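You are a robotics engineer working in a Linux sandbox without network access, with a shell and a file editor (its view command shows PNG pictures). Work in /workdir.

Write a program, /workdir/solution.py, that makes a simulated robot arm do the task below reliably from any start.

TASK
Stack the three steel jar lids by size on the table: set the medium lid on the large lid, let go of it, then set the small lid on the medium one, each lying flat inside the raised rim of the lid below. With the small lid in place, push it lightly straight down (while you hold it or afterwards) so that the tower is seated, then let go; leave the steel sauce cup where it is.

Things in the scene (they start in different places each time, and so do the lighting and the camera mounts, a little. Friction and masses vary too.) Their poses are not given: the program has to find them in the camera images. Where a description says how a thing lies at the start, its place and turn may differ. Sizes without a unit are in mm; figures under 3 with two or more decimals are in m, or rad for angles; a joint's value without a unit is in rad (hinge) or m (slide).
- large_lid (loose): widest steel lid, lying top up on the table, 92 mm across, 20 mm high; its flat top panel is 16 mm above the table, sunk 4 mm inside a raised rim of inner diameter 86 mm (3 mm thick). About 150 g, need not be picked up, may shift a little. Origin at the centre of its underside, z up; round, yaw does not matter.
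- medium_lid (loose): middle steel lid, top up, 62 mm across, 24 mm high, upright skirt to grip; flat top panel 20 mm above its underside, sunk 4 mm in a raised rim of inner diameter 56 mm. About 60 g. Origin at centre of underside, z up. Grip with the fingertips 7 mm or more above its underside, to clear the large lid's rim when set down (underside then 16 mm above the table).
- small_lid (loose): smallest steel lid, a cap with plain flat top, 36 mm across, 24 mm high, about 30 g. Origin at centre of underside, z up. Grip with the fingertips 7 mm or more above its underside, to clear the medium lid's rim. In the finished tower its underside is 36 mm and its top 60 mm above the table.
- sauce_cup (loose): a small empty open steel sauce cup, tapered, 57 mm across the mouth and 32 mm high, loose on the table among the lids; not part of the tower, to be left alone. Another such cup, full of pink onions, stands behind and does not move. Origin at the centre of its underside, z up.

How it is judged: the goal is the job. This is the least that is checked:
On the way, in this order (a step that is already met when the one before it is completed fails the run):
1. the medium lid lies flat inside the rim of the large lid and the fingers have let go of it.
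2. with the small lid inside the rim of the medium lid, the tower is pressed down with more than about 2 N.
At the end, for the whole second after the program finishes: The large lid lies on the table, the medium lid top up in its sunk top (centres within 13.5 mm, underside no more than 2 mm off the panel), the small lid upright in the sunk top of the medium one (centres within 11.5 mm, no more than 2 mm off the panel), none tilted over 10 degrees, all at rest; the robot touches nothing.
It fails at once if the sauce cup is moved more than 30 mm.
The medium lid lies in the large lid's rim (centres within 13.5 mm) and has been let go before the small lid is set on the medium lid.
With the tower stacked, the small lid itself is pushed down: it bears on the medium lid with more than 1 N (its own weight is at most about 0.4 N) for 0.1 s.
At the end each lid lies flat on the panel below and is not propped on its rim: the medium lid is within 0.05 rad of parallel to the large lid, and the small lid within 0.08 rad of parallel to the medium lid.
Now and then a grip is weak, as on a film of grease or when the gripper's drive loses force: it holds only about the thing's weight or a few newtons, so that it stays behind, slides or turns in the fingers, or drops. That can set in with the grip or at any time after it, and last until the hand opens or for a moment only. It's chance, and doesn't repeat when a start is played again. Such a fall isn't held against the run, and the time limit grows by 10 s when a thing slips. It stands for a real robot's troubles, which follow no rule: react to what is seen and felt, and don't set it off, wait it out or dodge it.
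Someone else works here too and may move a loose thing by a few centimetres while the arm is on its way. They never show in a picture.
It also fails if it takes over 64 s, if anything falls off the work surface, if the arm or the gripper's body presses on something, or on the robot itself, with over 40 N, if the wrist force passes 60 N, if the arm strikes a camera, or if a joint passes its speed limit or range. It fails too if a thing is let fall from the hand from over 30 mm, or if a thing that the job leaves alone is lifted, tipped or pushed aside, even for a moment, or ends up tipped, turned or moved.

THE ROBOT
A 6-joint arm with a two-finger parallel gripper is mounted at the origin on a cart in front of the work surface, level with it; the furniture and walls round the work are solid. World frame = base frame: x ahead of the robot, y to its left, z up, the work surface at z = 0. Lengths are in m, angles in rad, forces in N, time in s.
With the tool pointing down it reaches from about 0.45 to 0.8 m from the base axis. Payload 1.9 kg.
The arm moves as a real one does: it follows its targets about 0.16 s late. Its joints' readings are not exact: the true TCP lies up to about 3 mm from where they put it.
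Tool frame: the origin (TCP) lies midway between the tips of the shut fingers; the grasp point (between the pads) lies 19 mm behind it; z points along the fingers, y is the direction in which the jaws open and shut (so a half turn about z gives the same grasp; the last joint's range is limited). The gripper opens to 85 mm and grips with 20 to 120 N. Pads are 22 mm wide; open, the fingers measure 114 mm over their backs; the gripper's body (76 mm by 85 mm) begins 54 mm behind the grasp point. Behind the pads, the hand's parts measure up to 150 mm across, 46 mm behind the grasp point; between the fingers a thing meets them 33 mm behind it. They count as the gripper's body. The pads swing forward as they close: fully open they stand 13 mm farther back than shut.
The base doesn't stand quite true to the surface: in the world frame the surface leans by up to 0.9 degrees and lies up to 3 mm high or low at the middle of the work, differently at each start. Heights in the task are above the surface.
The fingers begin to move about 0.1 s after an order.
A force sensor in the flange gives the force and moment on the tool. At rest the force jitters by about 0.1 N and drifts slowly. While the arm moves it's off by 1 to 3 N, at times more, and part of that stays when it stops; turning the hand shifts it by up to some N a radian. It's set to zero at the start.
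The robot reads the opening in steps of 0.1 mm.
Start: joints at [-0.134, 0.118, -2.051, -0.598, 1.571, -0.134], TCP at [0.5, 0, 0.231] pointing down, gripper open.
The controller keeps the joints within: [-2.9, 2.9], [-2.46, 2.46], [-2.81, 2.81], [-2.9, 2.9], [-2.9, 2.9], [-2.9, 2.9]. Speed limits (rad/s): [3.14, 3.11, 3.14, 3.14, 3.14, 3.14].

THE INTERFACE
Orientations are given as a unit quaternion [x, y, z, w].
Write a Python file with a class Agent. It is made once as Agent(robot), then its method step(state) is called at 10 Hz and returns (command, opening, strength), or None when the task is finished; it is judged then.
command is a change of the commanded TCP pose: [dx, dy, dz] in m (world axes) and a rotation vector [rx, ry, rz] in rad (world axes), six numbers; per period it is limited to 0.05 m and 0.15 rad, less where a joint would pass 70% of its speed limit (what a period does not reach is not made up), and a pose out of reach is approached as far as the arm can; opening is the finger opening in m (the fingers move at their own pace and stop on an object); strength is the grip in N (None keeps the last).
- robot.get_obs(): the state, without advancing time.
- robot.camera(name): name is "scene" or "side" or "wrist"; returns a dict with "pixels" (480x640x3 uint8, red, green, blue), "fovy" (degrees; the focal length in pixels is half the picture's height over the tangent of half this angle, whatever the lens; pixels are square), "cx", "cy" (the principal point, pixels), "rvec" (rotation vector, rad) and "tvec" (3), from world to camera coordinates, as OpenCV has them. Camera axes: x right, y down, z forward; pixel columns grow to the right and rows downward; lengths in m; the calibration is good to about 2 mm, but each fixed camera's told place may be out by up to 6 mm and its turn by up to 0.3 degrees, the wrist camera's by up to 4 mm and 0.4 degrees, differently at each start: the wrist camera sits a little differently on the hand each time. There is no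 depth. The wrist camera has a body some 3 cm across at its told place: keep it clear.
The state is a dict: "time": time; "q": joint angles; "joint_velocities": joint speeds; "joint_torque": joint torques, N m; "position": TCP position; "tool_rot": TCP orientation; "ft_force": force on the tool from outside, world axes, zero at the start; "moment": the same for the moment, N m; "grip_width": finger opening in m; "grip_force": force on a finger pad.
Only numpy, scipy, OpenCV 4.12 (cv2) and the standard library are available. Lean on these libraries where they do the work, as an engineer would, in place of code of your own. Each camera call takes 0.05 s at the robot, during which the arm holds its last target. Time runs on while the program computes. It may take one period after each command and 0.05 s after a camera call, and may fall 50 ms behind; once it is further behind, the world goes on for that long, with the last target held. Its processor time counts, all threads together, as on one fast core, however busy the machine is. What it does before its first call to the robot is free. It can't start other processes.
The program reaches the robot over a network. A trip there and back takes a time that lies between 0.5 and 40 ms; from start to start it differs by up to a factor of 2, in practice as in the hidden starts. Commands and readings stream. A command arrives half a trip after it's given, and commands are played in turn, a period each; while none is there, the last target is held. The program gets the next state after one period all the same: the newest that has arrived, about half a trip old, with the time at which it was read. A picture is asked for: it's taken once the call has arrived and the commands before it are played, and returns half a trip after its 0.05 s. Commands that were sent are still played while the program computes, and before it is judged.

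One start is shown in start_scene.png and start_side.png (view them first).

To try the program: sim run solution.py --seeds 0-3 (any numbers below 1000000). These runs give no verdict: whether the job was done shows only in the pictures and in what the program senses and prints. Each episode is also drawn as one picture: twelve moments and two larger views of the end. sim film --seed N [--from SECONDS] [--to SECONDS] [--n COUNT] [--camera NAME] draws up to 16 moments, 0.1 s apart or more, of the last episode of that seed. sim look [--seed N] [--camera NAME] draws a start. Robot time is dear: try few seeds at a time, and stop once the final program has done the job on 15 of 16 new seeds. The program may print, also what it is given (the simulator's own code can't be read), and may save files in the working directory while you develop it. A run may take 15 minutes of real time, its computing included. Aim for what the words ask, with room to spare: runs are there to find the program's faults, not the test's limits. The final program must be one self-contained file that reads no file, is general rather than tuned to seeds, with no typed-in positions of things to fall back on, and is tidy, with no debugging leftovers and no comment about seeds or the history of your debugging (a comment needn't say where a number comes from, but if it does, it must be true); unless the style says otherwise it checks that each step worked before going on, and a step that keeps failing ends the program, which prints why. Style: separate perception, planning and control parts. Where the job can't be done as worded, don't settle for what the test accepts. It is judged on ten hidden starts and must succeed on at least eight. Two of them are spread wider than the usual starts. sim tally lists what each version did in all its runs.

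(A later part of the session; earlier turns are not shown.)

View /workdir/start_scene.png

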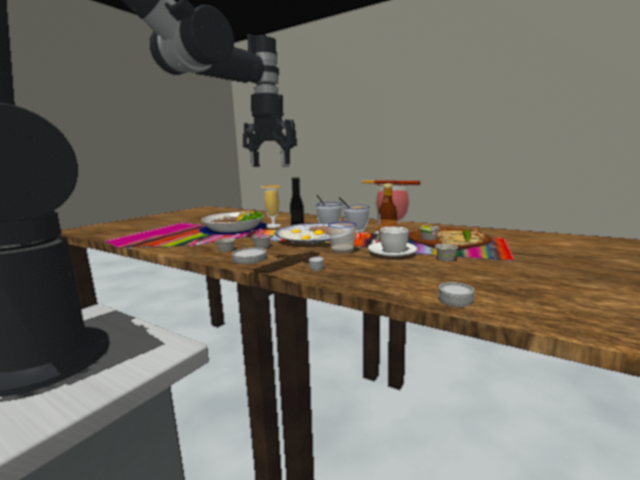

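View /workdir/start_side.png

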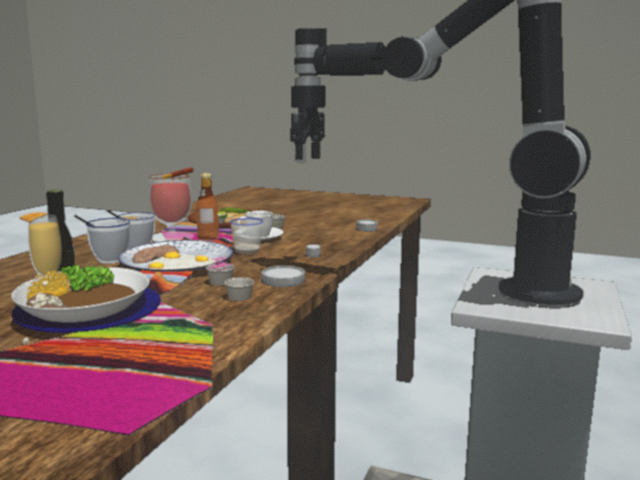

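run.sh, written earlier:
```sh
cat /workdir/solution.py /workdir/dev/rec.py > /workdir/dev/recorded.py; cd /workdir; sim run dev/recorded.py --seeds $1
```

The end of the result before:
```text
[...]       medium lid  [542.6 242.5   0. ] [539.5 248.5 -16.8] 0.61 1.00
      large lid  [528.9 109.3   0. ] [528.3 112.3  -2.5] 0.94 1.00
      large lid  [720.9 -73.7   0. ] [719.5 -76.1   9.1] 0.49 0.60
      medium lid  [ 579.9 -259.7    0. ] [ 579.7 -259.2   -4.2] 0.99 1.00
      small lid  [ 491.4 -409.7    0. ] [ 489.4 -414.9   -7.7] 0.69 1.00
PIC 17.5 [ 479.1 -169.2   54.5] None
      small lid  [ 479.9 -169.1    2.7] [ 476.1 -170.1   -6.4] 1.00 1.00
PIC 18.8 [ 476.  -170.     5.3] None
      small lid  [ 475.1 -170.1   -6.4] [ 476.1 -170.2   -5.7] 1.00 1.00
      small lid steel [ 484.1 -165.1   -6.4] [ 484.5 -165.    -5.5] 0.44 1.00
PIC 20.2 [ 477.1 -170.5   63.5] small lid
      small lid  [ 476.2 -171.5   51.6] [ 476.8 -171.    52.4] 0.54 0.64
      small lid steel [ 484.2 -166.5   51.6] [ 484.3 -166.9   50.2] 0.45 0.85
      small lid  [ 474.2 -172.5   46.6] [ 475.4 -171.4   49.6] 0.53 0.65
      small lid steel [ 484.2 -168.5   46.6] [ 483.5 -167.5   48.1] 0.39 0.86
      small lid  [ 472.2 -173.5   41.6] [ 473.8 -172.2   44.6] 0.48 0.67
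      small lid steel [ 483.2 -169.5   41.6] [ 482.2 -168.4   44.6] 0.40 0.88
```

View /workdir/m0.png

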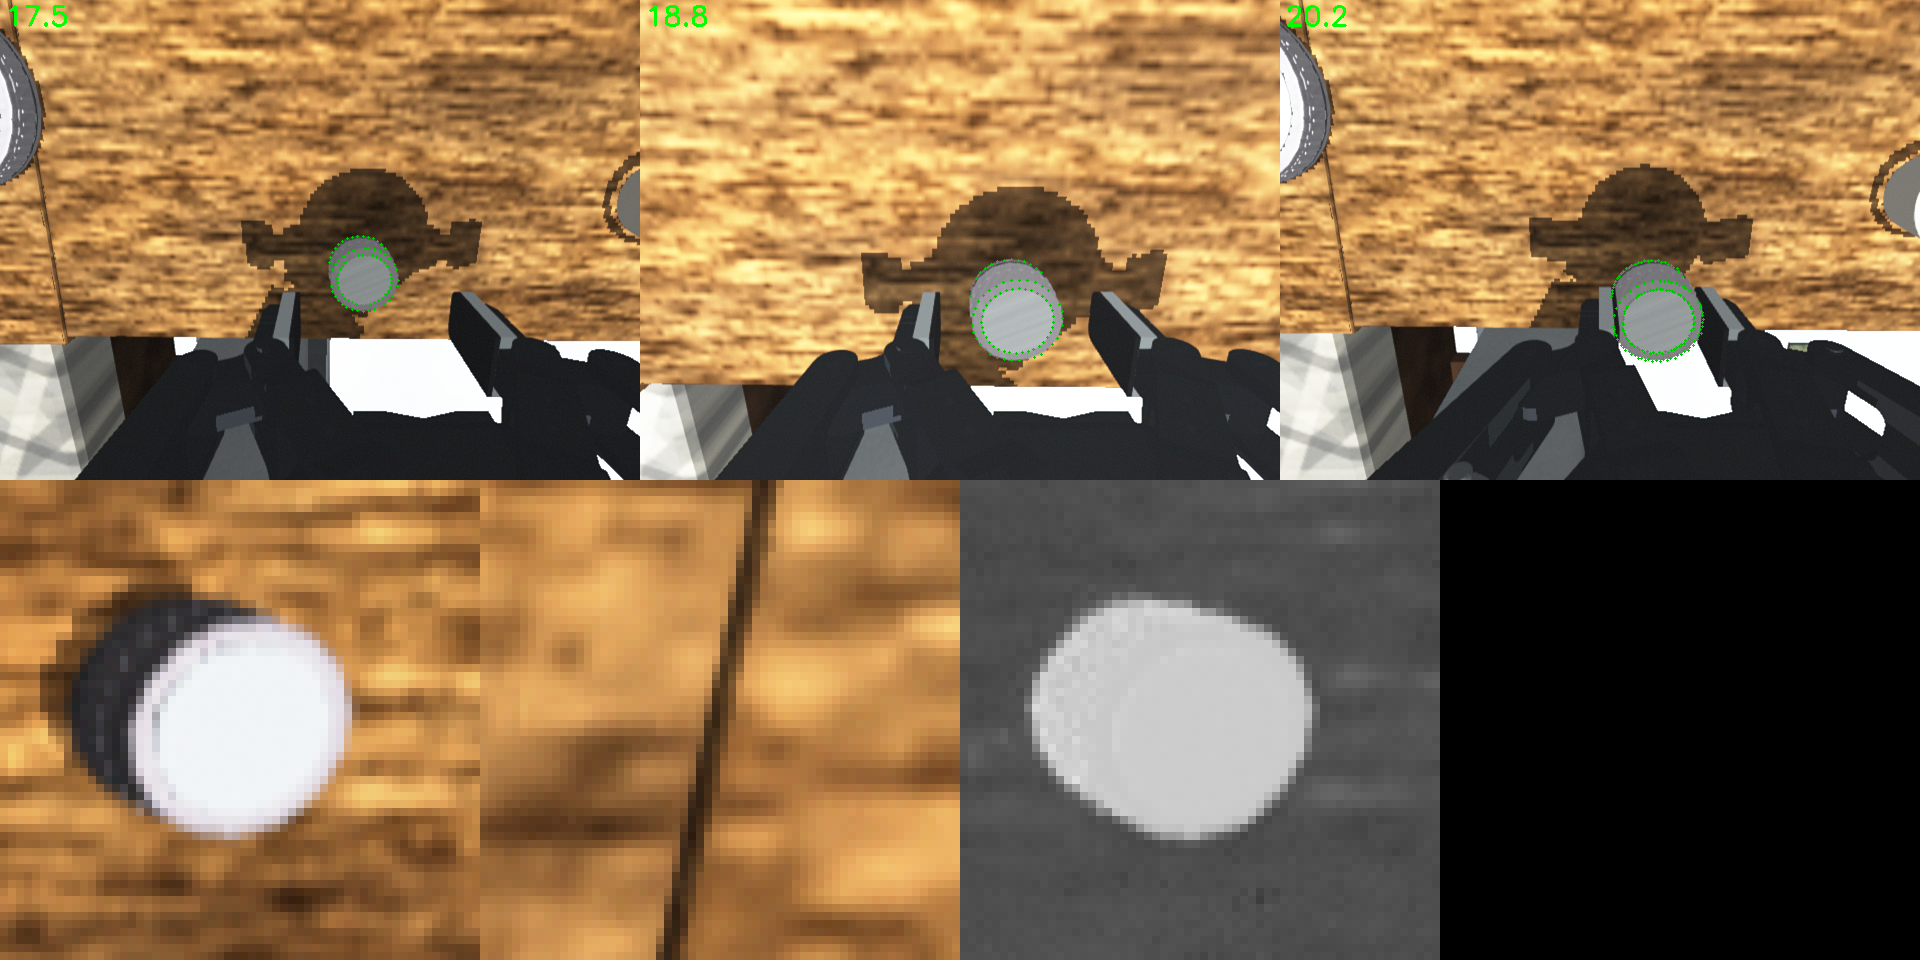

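```bash
cd /workdir; PYTHONPATH=dev python3 - <<'E'
from ed import Ed
with Ed() as e:
    e.sub('    support: float  #','\n\nclass Outline','''    support: float  # share of the walls' or the disc's edge points in view that were found in place
    score: float    # share of all edge points, in view or not, that were found in place
''')
    e.sub('        # Each ring:','        table = np.vstack','''        # Each ring: radius, height, channel, sign of the step, and where it shows.
        if shape is CUP:
            rings = [(shape.radius, shape.height, SHADE, -1, around)]
        else:
            rings = [(shape.radius, shape.height, SHADE, -1, skirt), (shape.disc, shape.panel, SHADE, -1, around)]
            if not on_steel:
                rings += [(shape.radius, shape.height, TINT, -1, facing <= 0),
                          (shape.radius, 0.0, TINT, -1, facing > 0)]
            else:
                rings.append((shape.radius, 0.0, SHADE, 1, skirt))
                if shape.panel < shape.height:
                    rings.append((shape.radius - RIM_WIDTH, shape.height, SHADE, 1, facing < -0.06))
''')
    e.rep("self.channel, self.sign, self.telling = table[:, 5].astype(int), table[:, 6], table[:, 7] > 0","self.channel, self.sign = table[:, 5].astype(int), table[:, 6]\n        self.on_disc = self.radius == shape.disc")
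    e.sub("    # In a wide search","    pad =","")
    e.rep("outline.channel[used]","outline.channel")
    e.rep("used & (outline.channel == channel)","outline.channel == channel")
    e.rep("used.sum()","len(offsets)")
    e.sub("    in_place = outline.telling","\n\ndef kind_of_top",'''    found[found] = np.abs(misses(position)) < 0.0009
    # Strong light washes the disc out and shadow dims the walls, so either may vouch for the lid.
    support = max(np.sum(found & part) / max(np.sum(seen & part), 24) for part in (outline.on_disc, ~outline.on_disc))
    return Sighting(shape, position, support, found.mean())
''')
    e.sub("def sightings","class Scene",'''def sightings(view, shape, guess, reach, height_doubt, on_steel=False, count=2, need=0.65):
    """Well supported fits of a shape near a guess, the best first."""
    def places(centre, span, cell, most):
        return best_places(*match_outline(view, shape, centre, span, on_steel, cell), cell, most, floor=0.08)

    if np.max(reach) > 0.04:
        # The outline changes with the line of sight, so match again around each rough place.
        starts = [near for rough in places(guess, reach, 0.002, count) for near in places(rough, 0.012, 0.001, 1)]
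    else:
        starts = places(guess, reach, 0.001, count)
    fits = [fit_outline(view, shape, start, on_steel, height_doubt) for start in starts]
    return sorted((fit for fit in fits if fit.support > need), key=lambda fit: -fit.score)


''')
    e.sub("        self.lids, self.cups = {}, []\n        quality","        for view in views:\n            for shape",'''        self.lids, self.cups = {}, []
        self.search(views, (LARGE, MEDIUM, SMALL))
        for view in views:
            self.note_cups(view, np.append(view.eye[:2], 0.0), self.SEARCH_REACH)
        seen = np.zeros(self.CELLS[::-1], bool)
        bare = seen.copy()
''')
    e.rep("    CELLS = (120, 280)\n","    CELLS = (120, 280)\n    SEARCH_REACH = (0.17, 0.42)\n")
    e.rep("    def note_cups",'''    def search(self, views, lids):
        """Look for lids anywhere on the table in the pictures; return whether all were found."""
        found = {}
        for lid in lids:
            fits = [fit for view in views
                    for fit in sightings(view, lid, np.append(view.eye[:2], 0.0), self.SEARCH_REACH, 0.025, count=4)
                    if fit.score > 0.42 and kind_of_top(view, fit) == "flat"]
            if fits:
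                found[lid] = max(fits, key=lambda fit: fit.score).position
        self.lids.update(found)
        return len(found) == len(lids)

    def note_cups''')
    e.sub("    for sag in (0.0, 0.005","\n\n# ---",'''    fits = []
    for sag in (0.0, 0.005, 0.01):
        for on_steel in (False, True):
            fits += sightings(view, lid, expected - sag * UP, 0.008, 0.003, on_steel, count=1, need=0.6)
        if any(fit.support > 0.9 for fit in fits):
            break
    return max(fits, key=lambda fit: fit.score).position if fits else None
''')
    e.rep("lid, seat, 0.03, height_doubt=0.002, on_steel=True)","lid, seat, 0.03, height_doubt=0.002, on_steel=True, need=0.7)")
E
sed -i 's/r.in_view/r.score/' dev/rec.py
cat > dev/t6.py <<'E'
import sys; sys.path.insert(0,'dev')
from t5 import *
import solution as S
gain=float(sys.argv[1]); allf=[]
fo=S.fit_outline
def spy(*a,**k):
    r=fo(*a,**k); allf.append(r); return r
S.fit_outline=spy
N={s.name:s for s in (LARGE,MEDIUM,SMALL)}
def fmt(ref): 
    o=' '.join('%.2f/%.2f(%.0f)'%(f.support,f.score,np.linalg.norm(f.position-ref)*1e3) for f in allf); allf.clear(); return o
for k in sys.argv[2:]:
    P=[list(e) for e in load(k) if e[0]=='pic']
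    for e in P: e[2]['pixels']=np.clip(e[2]['pixels']*gain,0,255).astype('u1')
    sc=Scene(); t=time.process_time(); sc.survey([V(P[0]),V(P[1])]); print(k,'%.2fs'%(time.process_time()-t),{k.name:v*1e3 for k,v in sc.lids.items()},[c*1e3 for c in sc.cups])
    print('   survey',' '.join('%s%.2f/%.2f'%(f.shape.name[:2],f.support,f.score) for f in allf if f.support>.5 and f.shape is not CUP)); allf.clear()
    for e in P[2:16]:
        p=e[1]['position']; v=V(e)
        if p[2]>.3 or 'large lid' not in e[3]: continue
        if e[4]:
            l=N[e[4]]; g=p-UP*(TIP_HEIGHT-pad_setback(2*l.radius)); h=find_held(v,l,g); print('  %.1f held'%e[1]['time'],l.name,None if h is None else (h-g)*1e3,fmt(g))
            v.hide(cylinder(l,g if h is None else h,.002))
        if flat_distance(p,e[3]['large lid'])<.03:
            sc.lids={LARGE:e[3]['large lid']}; o=sc.find_on_table(v,LARGE); o='L '+fmt(sc.lids[LARGE])
            for l in BELOW:
                if BELOW[l] in sc.lids: r=sc.find_on_lid(v,l,BELOW[l]); o+=' | %s %s '%(l.name[0],r)+fmt(sc.lids[BELOW[l]]+UP*BELOW[l].panel)
            print('  %.1f tower'%e[1]['time'],o)
E
ls data; OMP_NUM_THREADS=1 python3 dev/t6.py 1 388923 203443 897965 957411 023457 732209; echo;OMP_NUM_THREADS=1 python3 dev/t6.py 1.3  203443 897965 023457 732209
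```

```text
probe_36712.pkl
probe_74719.pkl
r023457.pkl
r203443.pkl
r388923.pkl
r732209.pkl
r897965.pkl
r957411.pkl
388923 0.47s {'large lid': array([595.9,  28.4,   4.8]), 'medium lid': array([ 569.7, -121. ,    5. ]), 'small lid': array([ 532.3, -200.1,   -1.7])} [array([522.9, 166.8,  12.8])]
   survey la0.93/0.90 la1.00/0.98 me0.87/0.59 me0.72/0.53 me0.97/0.97 me0.99/0.99 me0.57/0.32 me0.63/0.47 sm0.83/0.63 sm0.90/0.58 sm0.90/0.51
  7.5 held medium lid [ 0.2 -1.6 -0.9] 0.95/0.68(2) 0.53/0.46(9)
  8.7 held medium lid [ 0.1 -1.6 -1.1] 0.97/0.56(2) 0.98/0.77(2)
  8.7 tower L 0.92/0.52(0) 0.26/0.18(108) | m False 0.50/0.27(29) 0.32/0.16(29)
  12.5 tower L 0.91/0.88(0) 0.56/0.30(10) | m True 0.96/0.90(1) 0.36/0.33(28) | s False 0.65/0.48(17) 0.39/0.35(35)
  20.1 tower L 0.96/0.88(0) 0.47/0.18(59) | m True 0.89/0.88(1) 0.45/0.41(30) | s False 0.39/0.33(39) 0.60/0.47(18)
  27.7 tower L 0.94/0.88(0) 0.36/0.18(45) | m True 0.94/0.92(1) 0.35/0.31(29) | s False 0.36/0.32(39) 0.58/0.45(18)
203443 0.55s {'large lid': array([548.9,  47.3,  -0.8]), 'medium lid': array([ 507. , -228.9,   -2.2]), 'small lid': array([496.9, 328.1,  -4. ])} [array([ 551.4, -153.1,    8.1])]
   survey la0.98/0.95 la0.91/0.91 me0.96/0.88 me0.83/0.59 me0.55/0.42 me0.94/0.73 me0.93/0.92 me0.56/0.40 sm0.92/0.66
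  7.5 held medium lid [-1.6  2.1 -1.1] 0.98/0.66(3) 0.46/0.33(9)
  9.4 held medium lid [-1.5  2.1 -0.8] 0.98/0.53(3) 1.00/0.76(3)
  9.4 tower L 0.91/0.51(0) 0.49/0.19(41) | m False 0.36/0.18(28) 0.44/0.23(26)
  13.3 tower L 0.93/0.86(0) 0.35/0.18(37) | m True 0.97/0.87(1) 0.38/0.32(27) | s False 0.52/0.42(18) 0.29/0.28(38)
  17.7 held small lid [-0.6  2.  -0.9] 0.95/0.70(2) 0.60/0.33(10)
  19.6 held small lid [-0.2  2.2 -0.3] 0.92/0.55(2) 0.81/0.51(4)
  19.6 tower L 0.89/0.53(0) 0.28/0.15(47) | m True 1.00/0.55(1) 0.29/0.20(28) | s False 0.35/0.31(38) 0.57/0.33(19)
  23.3 tower L 0.93/0.82(0) 0.38/0.19(51) | m True 0.78/0.76(1) 0.42/0.42(16) | s True 0.96/0.94(3) 0.32/0.31(38)
  24.3 tower L 0.90/0.65(0) 0.31/0.15(52) | m True 0.98/0.59(1) 0.40/0.40(42) | s True 0.91/0.64(2) 0.44/0.43(38)
  28.0 tower L 0.94/0.89(0) 0.39/0.19(51) | m True 0.83/0.80(1) 0.47/0.47(16) | s True 0.99/0.98(3) 0.36/0.34(38)
897965 0.53s {'large lid': array([543.8,  80.6,   3. ]), 'medium lid': array([ 597.1, -109.8,   -5.8]), 'small lid': array([603.5, 242. ,   4.8])} [array([ 569.5, -318.9,    5.7])]
   survey la1.00/0.92 la0.97/0.77 me0.96/0.65 me0.99/0.95 me0.96/0.95 me0.68/0.55 me0.62/0.44 sm0.99/0.58
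  9.2 held medium lid [-0.6 -0.9 -1.1] 0.98/0.72(2) 0.43/0.33(9)
  10.8 held medium lid [-0.6 -0.9 -1.2] 0.98/0.58(2) 0.98/0.76(2)
  10.8 tower L 0.97/0.49(0) 0.44/0.27(114) | m False 0.42/0.23(26) 0.39/0.21(27)
  14.7 tower L 0.89/0.81(0) 0.35/0.23(113) | m True 0.96/0.95(1) 0.46/0.41(25) | s False 0.52/0.42(18) 0.62/0.43(17)
  18.8 held small lid [-1.4 -0.7 -1.2] 0.96/0.67(2) 0.40/0.30(10)
  20.3 held small lid [-1.9 -0.5 -2. ] 0.88/0.56(1) 0.84/0.53(3) 0.90/0.54(3) 0.90/0.74(3) 0.63/0.37(9) 0.96/0.64(8)
  20.3 tower L 0.98/0.56(0) 0.36/0.18(69) | m True 0.97/0.52(1) 0.50/0.29(27) | s False 0.60/0.40(19) 0.52/0.32(33)
  23.7 tower L 0.92/0.82(0) 0.38/0.26(118) | m True 0.99/0.88(1) 0.49/0.41(16) | s True 1.00/0.87(1) 0.61/0.47(19)
  24.7 tower L 0.92/0.67(0) 0.28/0.20(119) | m True 0.98/0.62(1) 0.38/0.32(28) | s True 1.00/0.68(1) 0.65/0.45(19)
  28.2 tower L 0.93/0.87(0) 0.31/0.19(13) | m True 0.99/0.85(1) 0.39/0.36(28) | s True 0.98/0.81(1) 0.47/0.42(12)
957411 0.48s {'large lid': array([567.6,  44.3,  -2.8]), 'medium lid': array([523.8, 240.1,  -1.8]), 'small lid': array([ 476.7, -169.3,   -4.3])} [array([ 517.7, -330.2,    5.8])]
   survey la0.90/0.84 la0.98/0.97 la0.56/0.27 me0.86/0.59 me0.99/0.90 me0.70/0.50 me0.61/0.38 me0.53/0.28 sm0.94/0.62 sm0.75/0.61
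  10.2 held medium lid [-0.4 -0.5 -0.8] 1.00/0.70(1) 0.50/0.41(9)
  11.9 held medium lid [-0.5 -0.5 -0.9] 1.00/0.54(1) 1.00/0.77(1)
  11.9 tower L 0.97/0.46(0) 0.46/0.17(35) | m True 0.75/0.27(21) 0.48/0.20(28) | s False 0.61/0.37(20) 0.36/0.27(19)
  15.6 tower L 0.81/0.79(0) 0.35/0.14(71) | m True 1.00/0.92(1) 0.46/0.35(20) | s False 0.49/0.44(36) 0.61/0.44(18)
  20.2 held small lid [-1.3 -0.8 -2. ] 0.85/0.56(1) 0.53/0.36(9) 0.87/0.57(2) 0.55/0.37(8) 0.58/0.43(8) 0.52/0.44(12)
  30.5 tower L 0.80/0.79(0) 0.54/0.25(70) | m True 1.00/0.93(1) 0.45/0.30(20) | s False 0.62/0.53(18) 0.60/0.45(18)
023457 0.49s {'large lid': array([542.1, -52.8,  -3.8]), 'medium lid': array([ 540.4, -352. ,   -5.6]), 'small lid': array([546. , 256.7,  -1.8])} [array([ 576.6, -156.2,    7.5])]
   survey la0.88/0.87 la0.98/0.81 me0.87/0.62 me0.89/0.66 me0.94/0.93 me0.59/0.40 sm0.96/0.59 sm0.57/0.36
  7.6 held medium lid [ 0.  -0.3 -0.7] 1.00/0.70(1) 0.38/0.33(9)
  9.6 held medium lid [ 0.1 -0.3 -0.9] 1.00/0.55(1) 1.00/0.78(1)
  9.6 tower L 1.00/0.54(0) 0.33/0.15(52) | m False 0.34/0.19(28) 0.46/0.22(25)
  13.5 tower L 0.95/0.89(0) 0.40/0.20(43) | m True 1.00/0.97(1) 0.32/0.29(27) | s False 0.35/0.32(36) 0.28/0.24(32)
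  18.1 held small lid [-0.5 -0.6 -0.6] 0.90/0.69(1) 0.80/0.61(2)
  20.1 held small lid [-0.4 -0.7 -0.2] 0.90/0.55(1) 0.91/0.77(1)
  20.1 tower L 0.93/0.55(0) 0.36/0.17(42) | m True 1.00/0.52(1) 0.45/0.29(28) | s False 0.44/0.32(31) 0.36/0.32(37)
  23.8 tower L 0.94/0.81(0) 0.43/0.22(52) | m True 1.00/0.87(1) 0.42/0.41(16) | s True 1.00/1.00(2) 0.39/0.38(35)
  24.7 tower L 0.94/0.66(0) 0.33/0.18(52) | m True 0.96/0.58(1) 0.33/0.33(27) | s True 1.00/0.70(1) 0.50/0.42(36)
  27.6 tower L 0.95/0.87(0) 0.40/0.21(53) | m True 0.99/0.85(1) 0.44/0.40(16) | s True 1.00/1.00(2) 0.38/0.31(37)
732209 0.47s {'large lid': array([528.2, 112.9,  -3.4]), 'medium lid': array([ 579.7, -259.2,   -4.1]), 'small lid': array([ 487.8, -418. ,  -12.4])} [array([543.5, 239.2,  10.4])]
   survey la0.98/0.60 la0.99/0.86 la0.60/0.28 me0.85/0.60 me0.69/0.51 me0.92/0.56 me0.61/0.40 me0.98/0.58 sm0.78/0.60 sm0.51/0.34
  4.9 tower L 0.93/0.86(0) 0.40/0.26(10) | m False 0.35/0.28(16) 0.25/0.23(20)
  13.3 held medium lid [-0.1 -1.3 -0.7] 0.95/0.67(1) 0.54/0.43(9)
  15.6 held medium lid [-0.2 -1.3 -0.8] 0.85/0.48(2) 0.96/0.71(2)
  15.6 tower L 0.94/0.48(0) 0.39/0.20(109) | m False 0.38/0.20(29) 0.44/0.23(19)
  19.5 tower L 0.95/0.82(0) 0.40/0.23(42) | m True 1.00/0.79(2) 0.42/0.37(27) | s False 0.33/0.26(11) 0.54/0.36(18)
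  24.9 held small lid [-1.3 -1.9 -2. ] 0.65/0.49(2) 0.85/0.60(2) 0.65/0.47(3) 0.83/0.62(3) 0.61/0.46(8) 0.86/0.59(8)
  28.1 held small lid [ 0.7 -1.   3. ] 0.72/0.46(1) 0.91/0.54(3)
  28.1 tower L 0.93/0.52(0) 0.44/0.22(67) | m True 0.97/0.52(1) 0.40/0.27(29) | s False 0.50/0.35(19) 0.31/0.29(38)
  31.5 tower L 0.93/0.76(0) 0.39/0.23(17) | m True 0.99/0.83(1) 0.43/0.43(16) | s True 1.00/0.87(1) 0.39/0.38(37)
  32.4 tower L 0.92/0.58(0) 0.32/0.18(11) | m True 0.96/0.60(1) 0.32/0.30(28) | s True 1.00/0.69(1) 0.65/0.42(19)

203443 0.47s {'large lid': array([548.5,  47.7,  -2.5]), 'medium lid': array([ 506.5, -232.4,   -5.7]), 'small lid': array([497.7, 326.5,  -0.9])} [array([ 551.4, -153.1,    8.2])]
   survey la0.99/0.56 la0.53/0.28 la0.92/0.58 me0.80/0.59 me0.84/0.62 me0.85/0.63 me0.94/0.72 me0.56/0.38 me0.92/0.59 sm0.87/0.52
  7.5 held medium lid [-1.5  2.2 -1. ] 0.90/0.56(3) 0.42/0.29(10)
  9.4 held medium lid [-1.5  2.1 -0.8] 0.75/0.39(3) 0.83/0.61(3) 0.77/0.40(3) 0.78/0.61(3) 0.31/0.24(7) 0.63/0.39(8)
  9.4 tower L 0.80/0.33(0) 0.37/0.17(58) | m False 0.34/0.16(28) 0.37/0.10(21)
  13.3 tower L 0.91/0.66(0) 0.38/0.20(27) | m True 0.79/0.68(1) 0.33/0.29(27) | s False 0.26/0.24(38) 0.48/0.28(18)
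  17.7 held small lid [-0.5  2.1 -0.8] 0.91/0.63(2) 0.54/0.31(12)
  19.6 held small lid [-1.2  1.8 -2. ] 0.70/0.47(3) 0.69/0.35(4) 0.79/0.44(3) 0.79/0.60(3) 0.59/0.35(8) 0.87/0.50(7)
  19.6 tower L 0.82/0.33(0) 0.26/0.14(47) | m True 0.86/0.32(1) 0.33/0.22(28) | s False 0.32/0.32(38) 0.43/0.19(19)
  23.3 tower L 0.88/0.59(0) 0.43/0.22(51) | m False 0.66/0.54(2) 0.38/0.35(16)
  24.3 tower L 0.86/0.43(0) 0.36/0.18(51) | m True 0.89/0.38(1) 0.39/0.40(42) | s True 0.88/0.43(2) 0.36/0.34(38)
  28.0 tower L 0.92/0.66(0) 0.39/0.19(51) | m True 0.77/0.60(1) 0.40/0.38(16) | s True 0.83/0.64(3) 0.29/0.27(38)
897965 0.47s {'large lid': array([544.1,  80.7,   5. ]), 'medium lid': array([ 598.4, -108.2,    0.7]), 'small lid': array([603.5, 241.9,   4.9])} [array([ 569.5, -318.7,    6.3])]
   survey la1.00/0.53 la0.89/0.53 me0.91/0.64 me0.88/0.52 me0.68/0.54 me1.00/0.56 me0.62/0.45 me0.58/0.38 sm0.97/0.57
  9.2 held medium lid [-0.5 -0.9 -1.1] 0.96/0.64(2) 0.46/0.31(9)
  10.8 held medium lid [-0.8 -1.1 -2. ] 0.57/0.39(1) 0.80/0.53(1) 0.57/0.40(2) 0.82/0.54(2) 0.43/0.27(7) 0.65/0.33(8)
  10.8 tower L 0.79/0.31(0) 0.33/0.24(114) | m False 0.39/0.23(26) 0.38/0.18(28)
  14.7 tower L 0.86/0.60(0) 0.28/0.21(114) | m True 0.94/0.57(1) 0.25/0.23(28) | s False 0.36/0.27(30) 0.53/0.34(38)
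  18.8 held small lid [-1.4 -0.6 -1.4] 0.96/0.57(2) 0.39/0.33(10)
  20.3 held small lid [-1.8 -0.6 -2. ] 0.64/0.46(2) 0.84/0.54(3) 0.59/0.44(3) 0.91/0.62(3)
  20.3 tower L 0.89/0.44(0) 0.31/0.15(68) | m True 1.00/0.45(1) 0.45/0.28(27) | s False 0.58/0.33(19) 0.48/0.28(34)
  23.7 tower L 0.92/0.65(0) 0.44/0.22(50) | m True 0.99/0.64(1) 0.38/0.31(17) | s True 1.00/0.73(1) 0.67/0.44(18)
  24.7 tower L 0.91/0.49(0) 0.36/0.24(118) | m True 1.00/0.45(1) 0.33/0.28(28) | s True 1.00/0.59(1) 0.69/0.38(18)
  28.2 tower L 0.92/0.70(0) 0.39/0.24(12) | m True 0.97/0.66(1) 0.40/0.36(28) | s True 0.98/0.65(2) 0.43/0.39(12)
023457 0.47s {'large lid': array([542.2, -52.8,   0.1]), 'medium lid': array([ 540.8, -350.8,   -2.5]), 'small lid': array([546.6, 255.3,   2.2])} [array([ 576.7, -156.2,    7.8])]
   survey la0.89/0.52 la0.91/0.52 la0.56/0.20 me0.85/0.59 me0.89/0.69 me0.61/0.41 me0.91/0.54 sm0.85/0.50 sm0.62/0.33
  7.6 held medium lid [-0.3 -0.5 -2. ] 0.85/0.61(1) 0.36/0.24(10) 0.86/0.62(2) 0.35/0.28(8) 0.63/0.43(7) 0.33/0.27(10)
  9.6 held medium lid [ 0.1 -0.3 -0.9] 1.00/0.54(1) 1.00/0.77(1)
  9.6 tower L 0.93/0.37(0) 0.30/0.15(51) | m False 0.29/0.16(28) 0.39/0.17(25)
  13.5 tower L 0.94/0.66(0) 0.40/0.23(42) | m True 0.94/0.89(1) 0.19/0.19(27) | s False 0.24/0.20(31) 0.43/0.25(36)
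  18.1 held small lid [-0.5 -0.6 -0.6] 0.90/0.69(1) 0.82/0.62(2)
  20.1 held small lid [-0.3 -0.6 -0. ] 0.89/0.54(1) 0.91/0.77(1)
  20.1 tower L 0.89/0.37(0) 0.38/0.23(104) | m True 1.00/0.52(1) 0.35/0.20(27) | s False 0.34/0.24(31) 0.32/0.27(36)
  23.8 tower L 0.94/0.59(0) 0.38/0.20(52) | m True 0.93/0.75(1) 0.41/0.41(17) | s True 1.00/1.00(2) 0.38/0.29(36)
  24.7 tower L 0.92/0.45(0) 0.40/0.22(52) | m True 0.93/0.55(1) 0.40/0.33(41) | s True 1.00/0.70(2) 0.39/0.38(36)
  27.6 tower L 0.95/0.66(0) 0.35/0.19(52) | m True 0.96/0.78(1) 0.42/0.41(16) | s True 1.00/1.00(2) 0.38/0.31(37)
732209 0.46s {'large lid': array([527.7, 111.8,   2.6]), 'medium lid': array([ 579.7, -258.9,   -3.1]), 'small lid': array([ 489.7, -414. ,   -6.2])} [array([543.5, 239. ,  10.9])]
   survey la0.98/0.62 la0.72/0.43 la0.63/0.30 me0.83/0.55 me0.70/0.51 me0.61/0.39 me0.96/0.55 sm0.73/0.43
  4.9 tower L 0.93/0.81(0) 0.42/0.23(121) | m False 0.32/0.28(28) 0.32/0.26(19)
  13.3 held medium lid [-0.6 -1.5 -2. ] 0.89/0.62(2) 0.52/0.41(9) 0.89/0.63(3) 0.47/0.44(9) 0.69/0.44(8) 0.47/0.44(10)
  15.6 held medium lid [-0.3 -1.3 -0.9] 0.83/0.47(2) 0.96/0.70(2)
  15.6 tower L 0.92/0.39(0) 0.42/0.23(108) | m False 0.42/0.22(29) 0.37/0.19(27)
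  19.5 tower L 0.94/0.78(0) 0.36/0.20(42) | m True 1.00/0.79(2) 0.39/0.38(28) | s False 0.57/0.39(18) 0.50/0.40(37)
  24.9 held small lid [-1.3 -1.9 -2. ] 0.63/0.46(2) 0.87/0.60(2) 0.65/0.48(3) 0.83/0.62(3) 0.63/0.45(8) 0.86/0.56(8)
  28.1 held small lid [ 0.7 -1.   3. ] 0.65/0.44(1) 0.91/0.54(3)
  28.1 tower L 0.93/0.44(0) 0.43/0.26(109) | m True 0.97/0.52(1) 0.39/0.26(29) | s False 0.52/0.36(19) 0.32/0.32(38)
  31.5 tower L 0.92/0.66(0) 0.38/0.26(17) | m True 0.96/0.78(2) 0.47/0.43(16) | s True 1.00/0.86(1) 0.32/0.32(37)
  32.4 tower L 0.92/0.45(0) 0.39/0.20(13) | m True 0.96/0.52(1) 0.28/0.27(28) | s True 1.00/0.69(1) 0.35/0.30(36)
```

```bash
cd /workdir; PYTHONPATH=dev python3 - <<'E'
from ed import Ed
with Ed() as e:
    e.rep('''need=0.7):
            self.lids[lid] = fit.position
            return True
''','''need=0.6):
            # Far off centre, the lower lid's own skirt can pass for the upper one's.
            if fit.support > 0.8 or flat_distance(fit.position, seat) < play(lid):
                self.lids[lid] = fit.position
                return True
''')
    e.sub('        play = below.radius','    def things','''        return flat_distance(self.lids[lid], self.lids[below]) < play(lid) - 0.002

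''')
    e.rep("def unit_circle",'''def play(lid):
    """How far off centre a lid can lie inside the rim of the one below."""
    return BELOW[lid].radius - RIM_WIDTH - lid.radius


def unit_circle''')
    e.rep("abs(fit.position[2] - centre[2]) < 0.02 and","abs(fit.position[2] - centre[2]) < 0.024 and")
    e.sub("        if any(fit.support > 0.9","\n\n# ---",'''    if not fits:
        return None
    best = max(fits, key=lambda fit: fit.score - 10 * abs(fit.position[2] - expected[2])).position
    return view.onto_level(best[None], min(best[2], expected[2] + 0.001))[0]  # a lid can only sink
''')
    e.rep("GRIP = 40.0","GRIP = 25.0")
    e.sub("        setbacks = Counter()","    def take_stock",'''        setbacks = Counter()
        step, lid, trouble = "find the lids", None, False
        while True:
            try:
                if not self.scene.is_complete() or (trouble and not (yield from self.find_nearby(lid))):
                    yield from self.take_stock()
                trouble = False
                lid = next((lid for lid in BELOW if not self.scene.is_seated(lid)), None)
                if lid is None:
                    step = "press the tower"
                    yield from self.press()
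                    self.report("done: the tower is stacked and pressed")
                    return
                step = f"stack the {lid.name}"
                yield from self.pick(lid)
                yield from self.place(lid)
                yield from self.check_tower(lid)
            except Setback as setback:
                self.report(f"setback: {setback}")
                setbacks[step] += 1
                trouble = True
                yield from self.free_hand()
                if setbacks[step] >= self.MAX_SETBACKS:
                    self.report(f"giving up: could not {step} ({setback})")
                    return

    def find_nearby(self, lid):
        """After a setback, look for a lid on the tower and on the table around the hand."""
        arm, scene = self.arm, self.scene
        if lid is None:
            return False
        if flat_distance(arm.target, scene.lids[LARGE]) < 0.1 and lid in (yield from self.view_tower(lid)):
            return True
        yield from arm.rise_to(SEARCH_HEIGHT)
        view = yield from arm.look()
        scene.search([view], [LARGE])
        return scene.search([view], [lid])

''')
    e.rep("    def is_seated",'''    def is_complete(self):
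        return len(self.lids) == 3

    def is_seated''')
    e.rep("len(scene.lids) < 3:\n            yield from self.view_tower()","not scene.is_complete():\n            yield from self.view_tower(MEDIUM if SMALL in scene.lids else SMALL)")
    e.rep("def view_tower(self):","def view_tower(self, top):")
    e.rep("read_tower((yield from self.arm.look()))","read_tower((yield from self.arm.look()), top)")
    e.rep("found = yield from self.view_tower()","found = yield from self.view_tower(top)")
    e.rep("OVERVIEWS =","SEARCH_HEIGHT = 0.2     # of the TCP when looking for a lost lid\nOVERVIEWS =")
    e.sub("        scene.note_cups(view, scene.lids[lid], 0.12)","    def pick",'''        near_tower = flat_distance(scene.lids[lid], scene.lids[LARGE]) < LARGE.radius
        if not ((near_tower and lid in scene.read_tower(view, lid)) or scene.find_on_table(view, lid)):
            raise Setback(f"the {lid.name} is not where it was")
        scene.note_neighbours(view, lid)

''')
    e.rep("    def find_on_table",'''    def note_neighbours(self, view, lid):
        """Bring the places of the things around a lid up to date; they may have been moved."""
        for other, place in list(self.lids.items()):
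            if 0.03 < flat_distance(place, self.lids[lid]) < 0.14 and not self.is_seated(other):
                self.find_on_table(view, other)
        self.note_cups(view, self.lids[lid], 0.12)

    def find_on_table''')
    e.rep("        below = BELOW[lid]\n        if lid not in self.lids or","        below = BELOW.get(lid)\n        if lid not in self.lids or")
    e.sub("            self.measure_held(view)\n","            if below not in",'''            self.measure_held(view)
            view.hide(cylinder(lid, self.held_position(), margin=0.002))
            scene.note_cups(view, scene.lids[LARGE], 0.12)
''')
    e.rep("doubt=0.015)\n        except","doubt=0.018)\n        except")
E
sh dev/run.sh 3,6-10 | tee o.txt
```

```text
seed 3: ran (32.57 s, 1.65 s of it while the program computed)
  peaks (forces smoothed over 0.04 s; joint_speed as a share of its limit): {'wrist_N': 8.66, 'joint_speed': 0.24}; upsets: ['medium_lid was moved 25 mm at 4.4 s']
  printed:
    rec 957411
     15.9 s  the medium lid is seated, 0.6 mm off centre
     26.4 s  the small lid is seated, 2.7 mm off centre
     30.2 s  pressed with 6.1 N
     31.2 s  the small lid is seated, 3.0 mm off centre
     31.2 s  done: the tower is stacked and pressed
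seed 6: ran (30.51 s, 1.57 s of it while the program computed)
  peaks (forces smoothed over 0.04 s; joint_speed as a share of its limit): {'wrist_N': 8.81, 'joint_speed': 0.28}
  printed:
    rec 415665
     14.2 s  the medium lid is seated, 0.8 mm off centre
     24.2 s  the small lid is seated, 2.1 mm off centre
     28.2 s  pressed with 7.8 N
     29.1 s  the small lid is seated, 2.3 mm off centre
     29.1 s  done: the tower is stacked and pressed
seed 7: ran (30.58 s, 1.53 s of it while the program computed)
  peaks (forces smoothed over 0.04 s; joint_speed as a share of its limit): {'wrist_N': 6.45, 'joint_speed': 0.3}
  printed:
    rec 706578
     13.3 s  the medium lid is seated, 0.7 mm off centre
     24.6 s  the small lid is seated, 1.4 mm off centre
     28.3 s  pressed with 5.4 N
     29.2 s  the small lid is seated, 1.6 mm off centre
     29.2 s  done: the tower is stacked and pressed
seed 8: ran (36.03 s, 1.96 s of it while the program computed)
  peaks (forces smoothed over 0.04 s; joint_speed as a share of its limit): {'wrist_N': 7.54, 'joint_speed': 0.31}; upsets: ['medium_lid was moved 16 mm at 4.1 s']
  printed:
    rec 298117
     14.9 s  the medium lid is seated, 0.6 mm off centre
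     18.7 s  setback: the small lid slipped out of the fingers
     30.1 s  the small lid is seated, 1.9 mm off centre
     33.7 s  pressed with 6.2 N
     34.6 s  the small lid is seated, 2.3 mm off centre
     34.6 s  done: the tower is stacked and pressed
seed 9: ran (47.03 s, 3.42 s of it while the program computed)
  peaks (forces smoothed over 0.04 s; joint_speed as a share of its limit): {'wrist_N': 8.58, 'joint_speed': 0.36}; upsets: ['medium_lid was moved 22 mm at 4.0 s']
  printed:
    rec 285872
     15.2 s  the medium lid is seated, 0.7 mm off centre
     24.9 s  the small lid is seated, 2.9 mm off centre
     25.8 s  setback: the tower is not where it was
     32.4 s  setback: the tower is not where it was
     38.9 s  setback: the tower is not where it was
     45.4 s  setback: the tower is not where it was
     45.7 s  giving up: could not press the tower (the tower is not where it was)
seed 10: ran (28.66 s, 1.5 s of it while the program computed)
  peaks (forces smoothed over 0.04 s; joint_speed as a share of its limit): {'wrist_N': 8.33, 'joint_speed': 0.4}
  printed:
    rec 007515
     13.6 s  the medium lid is seated, 0.8 mm off centre
     23.2 s  the small lid is seated, 1.1 mm off centre
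     26.3 s  pressed with 6.2 N
     27.3 s  the small lid is seated, 1.5 mm off centre
     27.3 s  done: the tower is stacked and pressed
seed 3 drawn, picture: /workdir/pics/film_17_3.png
seed 6 drawn, picture: /workdir/pics/film_17_6.png
seed 7 drawn, picture: /workdir/pics/film_17_7.png
seed 8 drawn, picture: /workdir/pics/film_17_8.png
seed 9 drawn, picture: /workdir/pics/film_17_9.png
seed 10 drawn, picture: /workdir/pics/film_17_10.png
6 run
```

```bash
cd /workdir; python3 dev/show.py 298117 17 19.5 1| grep -v cup; python3 dev/show.py 285872 19 26 | grep -v cup
```

View /workdir/m0.png

```text
17.00 [540.  301.5  52.6] [537.9 302.   42.7] [ 1.5 -0.6  0.6] w62.0 f0
17.10 [539.8 301.7  50.9] [536.3 302.5  33.9] [1.7 0.  1.3] w62.0 f0
17.20 [539.  302.   46.1] [535.7 302.8  24.2] [ 1.8 -0.1  0.8] w62.0 f0
17.30 [537.6 302.3  38.4] [535.7 302.8  15.2] [ 1.6 -0.5  0.4] w62.0 f0
17.40 [536.4 302.5  29.2] [535.7 302.8   8.7] [2.3 0.6 0.4] w62.0 f0
17.50 [535.7 302.5  20. ] [535.7 302.8   6.1] [ 1.3 -1.6  0.1] w62.0 f0
17.60 [534.9 302.2  12.2] [535.7 302.8   6.1] [ 1.  -0.7 -0.1] w62.0 f0
17.70 [534.4 302.    7.6] [535.7 302.8   6.1] [ 1.4  0.1 -0. ] w62.0 f0
PIC 17.8 [534.4 302.    6.2] None
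      small lid  [535.7 302.8  -4.8] [535.5 302.7  -4.1] 1.00 0.96
      small lid steel [542.7 308.8  -4.8] [544.9 307.1  -3.8] 0.58 0.45
      small lid  [532.7 300.8  -9.8] [534.3 301.9  -6.8] 1.00 0.94
      small lid steel [541.7 307.8  -9.8] [543.6 305.8 -10.3] 0.50 0.44
      small lid  [530.7 298.8 -14.8] [533.  300.9 -11.8] 0.51 0.50
      small lid steel [540.7 306.8 -14.8] [542.9 305.1 -12.2] 0.54 0.48
17.80 [534.4 302.    6.2] [535.7 302.8   6.1] [ 1.6 -0.3 -0. ] w62.0 f0
18.02 [535.6 302.5   6.7] [535.7 302.8   6.1] [ 1.6 -0.4  0.2] w62.0 f0
18.12 [535.8 302.6   6.7] [535.7 302.8   6.1] [ 1.5 -0.6  0. ] w48.8 f0
18.22 [535.9 302.7   6.8] [535.7 302.8   6.1] [-2.9 -2.5 15.3] w34.0 f25
18.32 [536.1 302.7   6.9] [535.7 302.8  10.4] [ 1.6 -0.7  0.6] w34.0 f26
18.42 [536.1 302.7   6.9] [535.7 302.8  21.2] [ 1.9 -0.7  0.6] w34.0 f26
18.52 [536.  302.7   8.1] [535.7 302.8  35.3] [ 1.2 -0.7 -0.9] w34.9 f5
18.62 [536.4 302.9  16.1] [535.7 302.8  49.3] [ 2.3 -0.6 -0.6] w34.7 f1
18.72 [537.6 303.4  29.8] [535.7 302.8  49.3] [ 1.9 -0.9 -0.5] w25.9 f0
18.82 [538.2 303.6  43.2] [535.7 302.8  49.3] [ 2.3 -0.3  0.4] w9.8 f0
18.92 [538.  303.5  49.5] [535.7 302.8  49.3] [ 1.7 -0.2  0.1] w23.1 f0
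19.02 [536.8 303.   49.7] [535.7 302.8  49.3] [ 1.6 -0.7  0.1] w38.0 f0
19.12 [536.  302.7  49.1] [535.7 302.8  49.3] [ 1.7 -0.6 -0.1] w39.9 f0
19.22 [535.9 302.6  49.1] [535.7 302.8  55.1] [ 1.7 -0.4 -0.2] w39.9 f0
19.32 [535.8 302.6  49.7] [535.7 302.8  68.9] [ 2.  -0.4 -0.4] w39.9 f0
19.42 [535.2 302.4  53.2] [535.7 302.8  85.4] [ 1.6 -0.1 -0.4] w39.9 f0
PIC 19.6 [ 454.7 -155.8   63.9] small lid
      small lid  [ 454.3 -157.9   52.3] [ 454.4 -158.1   52.6] 0.88 0.57
      small lid steel [ 459.3 -155.9   52.3] [ 459.6 -154.7   55.3] 0.63 0.53
      small lid  [ 452.3 -158.9   47.3] [ 453.4 -158.6   50.3] 0.88 0.56
      small lid steel [ 457.3 -156.9   47.3] [ 457.7 -155.3   50.3] 0.51 0.41
      small lid  [ 450.3 -159.9   42.3] [ 451.9 -159.5   45.3] 0.63 0.47
      small lid steel [ 456.3 -157.9   42.3] [ 456.6 -156.6   45.3] 0.47 0.34
PIC 20.7 [529.3 -80.9  65. ] small lid
      small lid  [529.2 -83.   53.5] [529.1 -83.1  53.6] 0.88 0.57
      small lid steel [529.2 -83.   53.5] [530.  -82.5  56.5] 0.85 0.52
      small lid  [526.2 -84.   48.5] [527.9 -83.7  51.5] 0.88 0.47
      small lid steel [527.2 -84.   48.5] [528.  -83.6  51.5] 0.88 0.71
      small lid  [524.2 -85.   43.5] [524.7 -84.7  46.5] 0.62 0.37
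      small lid steel [526.2 -84.   43.5] [526.5 -84.5  46.5] 0.96 0.66
      large lid  [529.5 -82.4  -2.1] [529.2 -82.3  -1.6] 0.91 0.54
      large lid  [580.5 -38.4  -2.1] [580.7 -38.4  -5.3] 0.36 0.18
      medium lid steel [530.2 -82.3  14.4] [529.8 -81.9  14. ] 1.00 0.50
      medium lid steel [554.2 -82.3  14.4] [555.8 -82.6  15.3] 0.35 0.22
PIC 24.8 [528.8 -80.7  92.3] None
      large lid  [530.2 -82.3  -1.6] [529.4 -82.3  -1.9] 0.93 0.81
      large lid  [530.2 -96.3  -1.6] [527.3 -96.9 -12.1] 0.47 0.27
      medium lid steel [530.4 -82.3  14.1] [530.  -82.   13.6] 0.99 0.84
      small lid steel [533.  -81.   33.6] [532.8 -81.1  33. ] 0.94 0.78
PIC 25.8 [532.9 -81.8  87.6] None
      large lid  [529.4 -82.3  -1.9] [529.5 -82.3  -1.9] 0.93 0.52
      large lid  [ 537.4 -108.3   -1.9] [ 537.5 -108.1   -0.6] 0.35 0.15
```

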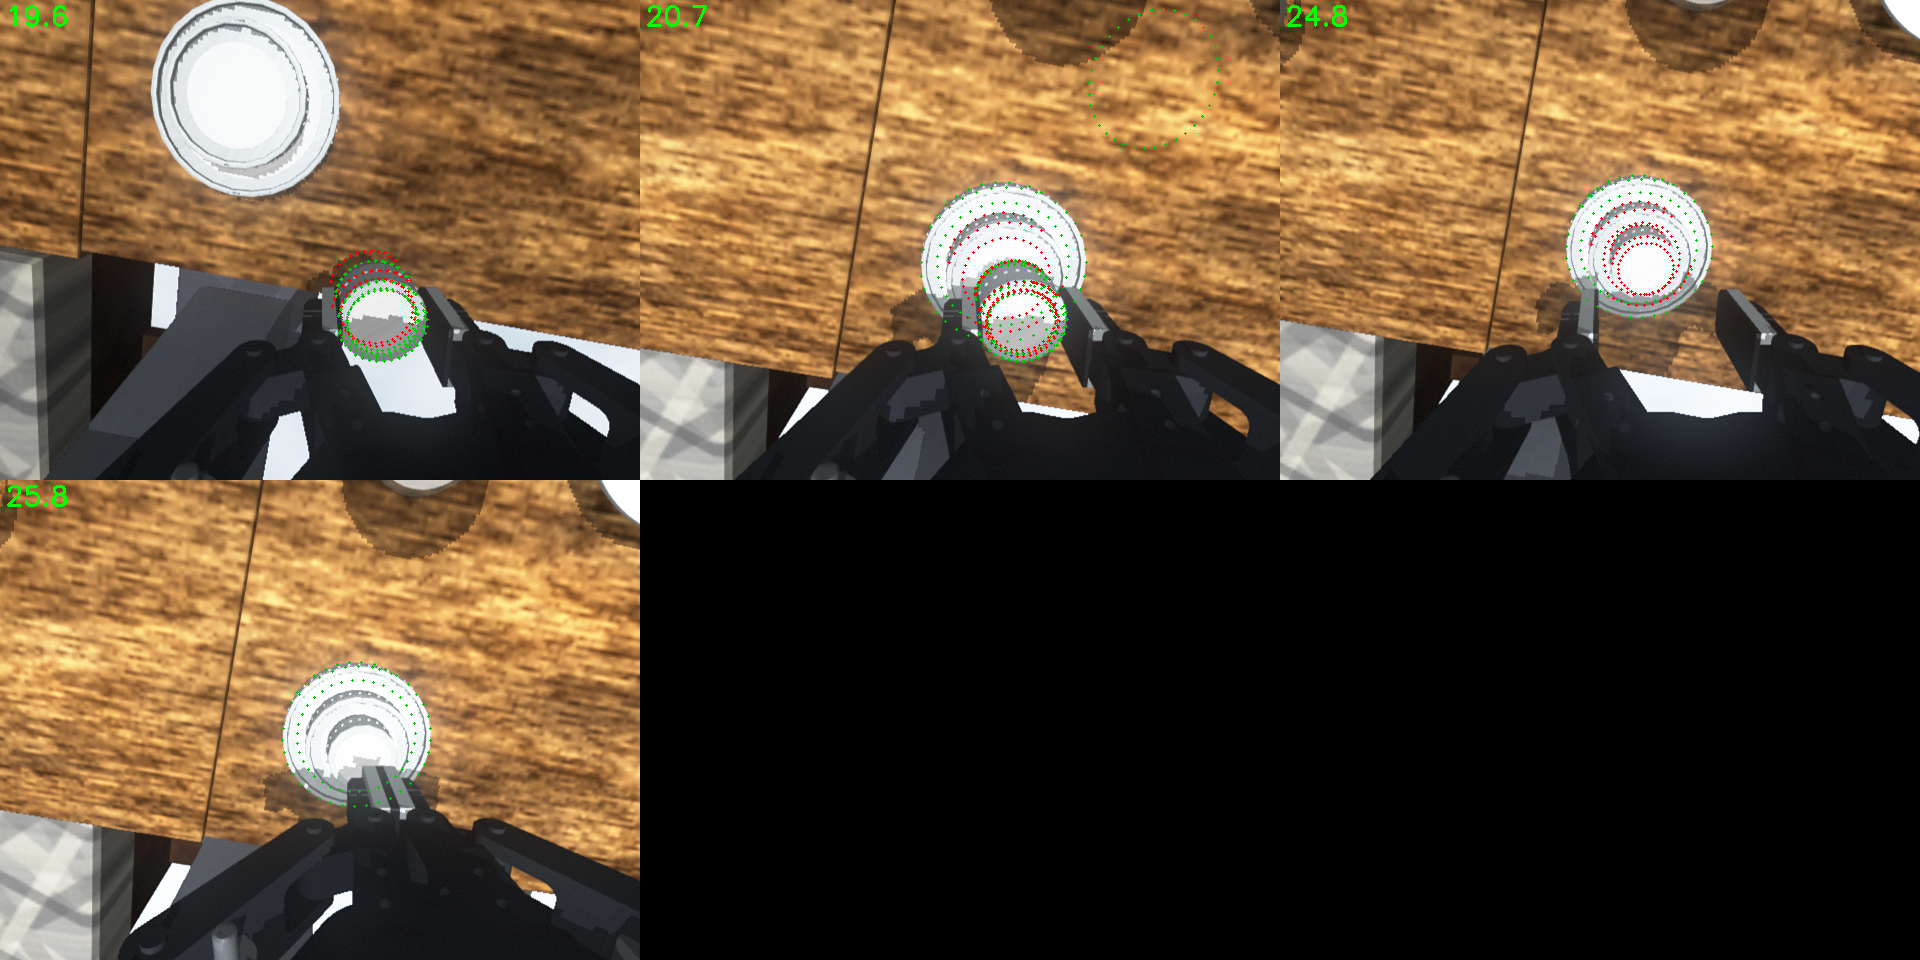

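```bash
cd /workdir; cat > dev/t7.py <<'E'
import sys; sys.path.insert(0,'dev')
from t5 import *
P=[e for e in load('285872') if e[0]=='pic' and 24<e[1]['time']<26]
ims=[]
for e in P:
  v=V(e); g=np.array([.5295,-.0823,.0141])
  sc,co=match_outline(v,MEDIUM,g,.03,True,.001); print(sc.max(),sc[30,30],best_places(sc,co,.001,3,.0)[0]*1e3)
  f=fit_outline(v,MEDIUM,g,True,.002); print(f)
  ims.append(np.where(v.clear[...,None]>0,v.rgb,v.rgb//2+np.uint8([0,100,0]))[...,::-1])
cv2.imwrite('m0.png',np.hstack(ims))
E
python3 dev/t7.py
```

View /workdir/m0.png

```text
0.36090374 0.33710644 [530.5 -82.3  14.1]
Sighting(shape=Shape(name='medium lid', radius=0.031, height=0.024, panel=0.02, disc=0.0224), position=array([ 0.5, -0.1,  0. ]), support=np.float64(0.9859154929577465), score=np.float64(0.8391608391608392))
0.19576061 0.13382761 [555.5 -81.3  14.1]
Sighting(shape=Shape(name='medium lid', radius=0.031, height=0.024, panel=0.02, disc=0.0224), position=array([ 0.5, -0.1,  0. ]), support=np.float64(1.0), score=np.float64(0.4896551724137931))
```

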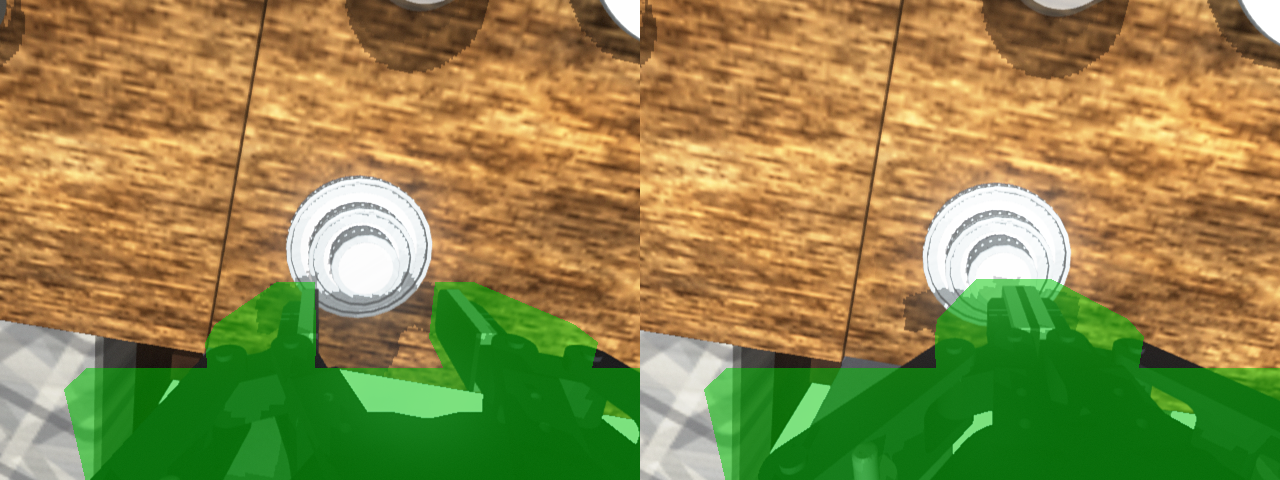

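```bash
cd /workdir; PYTHONPATH=dev python3 - <<'E'
from ed import Ed
with Ed() as e:
    e.rep("for start in starts]\n","for start in starts]\n")
    e.rep('''        starts = places(guess, reach, 0.001, count)
''','''        starts = places(guess, reach, 0.001, count)
    if on_steel and count > 1:
        starts.append(guess)  # among the tower's many rings the right match may not stand out
''')
    e.rep("height_doubt=0.002, on_steel=True, need=0.6","height_doubt=0.002, on_steel=True, count=4, need=0.6")
    e.sub("        arm.opening = 0.0\n","        free = yield from arm.touch_down",'''        yield from arm.set_fingers(0.0)
''')
E
cat > dev/off.py <<'E'

_OFF=OFFS
_td=Arm.touch_down
def _touch(self,point,doubt):
    if self.held and _OFF.get(self.held.name):
        o=_OFF[self.held.name].pop(0); print('harness offset',o)
        point=point+np.array([o[0],o[1],0.003])
        yield from self.move(np.append(point[:2],self.target[2]))
    return (yield from _td(self,point,doubt))
Arm.touch_down=_touch
E
cat > dev/runoff.sh <<'E'
cd /workdir; (cat solution.py dev/rec.py; sed "s/OFFS/$2/" dev/off.py) > dev/offset_test.py; sim run dev/offset_test.py --seeds $1
E
sh dev/runoff.sh 9 "{'medium lid':[(0.0,0.02)],'small lid':[(0.012,-0.009)]}"; sh dev/runoff.sh 10 "{'medium lid':[(0.0,-0.036)],'small lid':[(0.0,0.025)]}"; sh dev/runoff.sh 4 "{'medium lid':[(0.0,0.056)]}"
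```

```text
seed 9: ran (50.74 s, 3.23 s of it while the program computed)
  peaks (forces smoothed over 0.04 s; joint_speed as a share of its limit): {'wrist_N': 6.35, 'joint_speed': 0.27}; upsets: ['medium_lid was moved 22 mm at 4.0 s']
  printed:
    rec 285872
    harness offset (0.0, 0.02)
     15.4 s  setback: the medium lid is not seated (19.5 mm off centre)
     25.1 s  the medium lid is seated, 1.4 mm off centre
    harness offset (0.012, -0.009)
     35.0 s  setback: the small lid is not seated (12.1 mm off centre)
     44.9 s  the small lid is seated, 7.1 mm off centre
     48.4 s  pressed with 6.5 N
     49.3 s  the small lid is seated, 7.5 mm off centre
     49.3 s  done: the tower is stacked and pressed
seed 9 drawn, picture: /workdir/pics/film_18_9.png
1 run
seed 10: ran (54.9 s, 3.22 s of it while the program computed)
  peaks (forces smoothed over 0.04 s; joint_speed as a share of its limit): {'wrist_N': 8.31, 'joint_speed': 0.4}
  printed:
    rec 007515
    harness offset (0.0, -0.036)
     14.2 s  setback: the medium lid is not to be seen on the tower
     27.1 s  the medium lid is seated, 1.1 mm off centre
    harness offset (0.0, 0.025)
     38.5 s  setback: the small lid is not seated (25.2 mm off centre)
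     49.7 s  the small lid is seated, 1.2 mm off centre
     52.5 s  pressed with 7.0 N
     53.5 s  the small lid is seated, 1.5 mm off centre
     53.5 s  done: the tower is stacked and pressed
seed 10 drawn, picture: /workdir/pics/film_19_10.png
1 run
seed 4: ran (42.86 s, 2.33 s of it while the program computed)
  peaks (forces smoothed over 0.04 s; joint_speed as a share of its limit): {'wrist_N': 7.87, 'joint_speed': 0.43}
  printed:
    rec 023457
    harness offset (0.0, 0.056)
     14.5 s  setback: the medium lid is not to be seen on the tower
     27.1 s  the medium lid is seated, 0.7 mm off centre
     37.9 s  the small lid is seated, 1.4 mm off centre
     40.5 s  pressed with 6.1 N
     41.4 s  the small lid is seated, 1.7 mm off centre
     41.4 s  done: the tower is stacked and pressed
seed 4 drawn, picture: /workdir/pics/film_20_4.png
1 run
```

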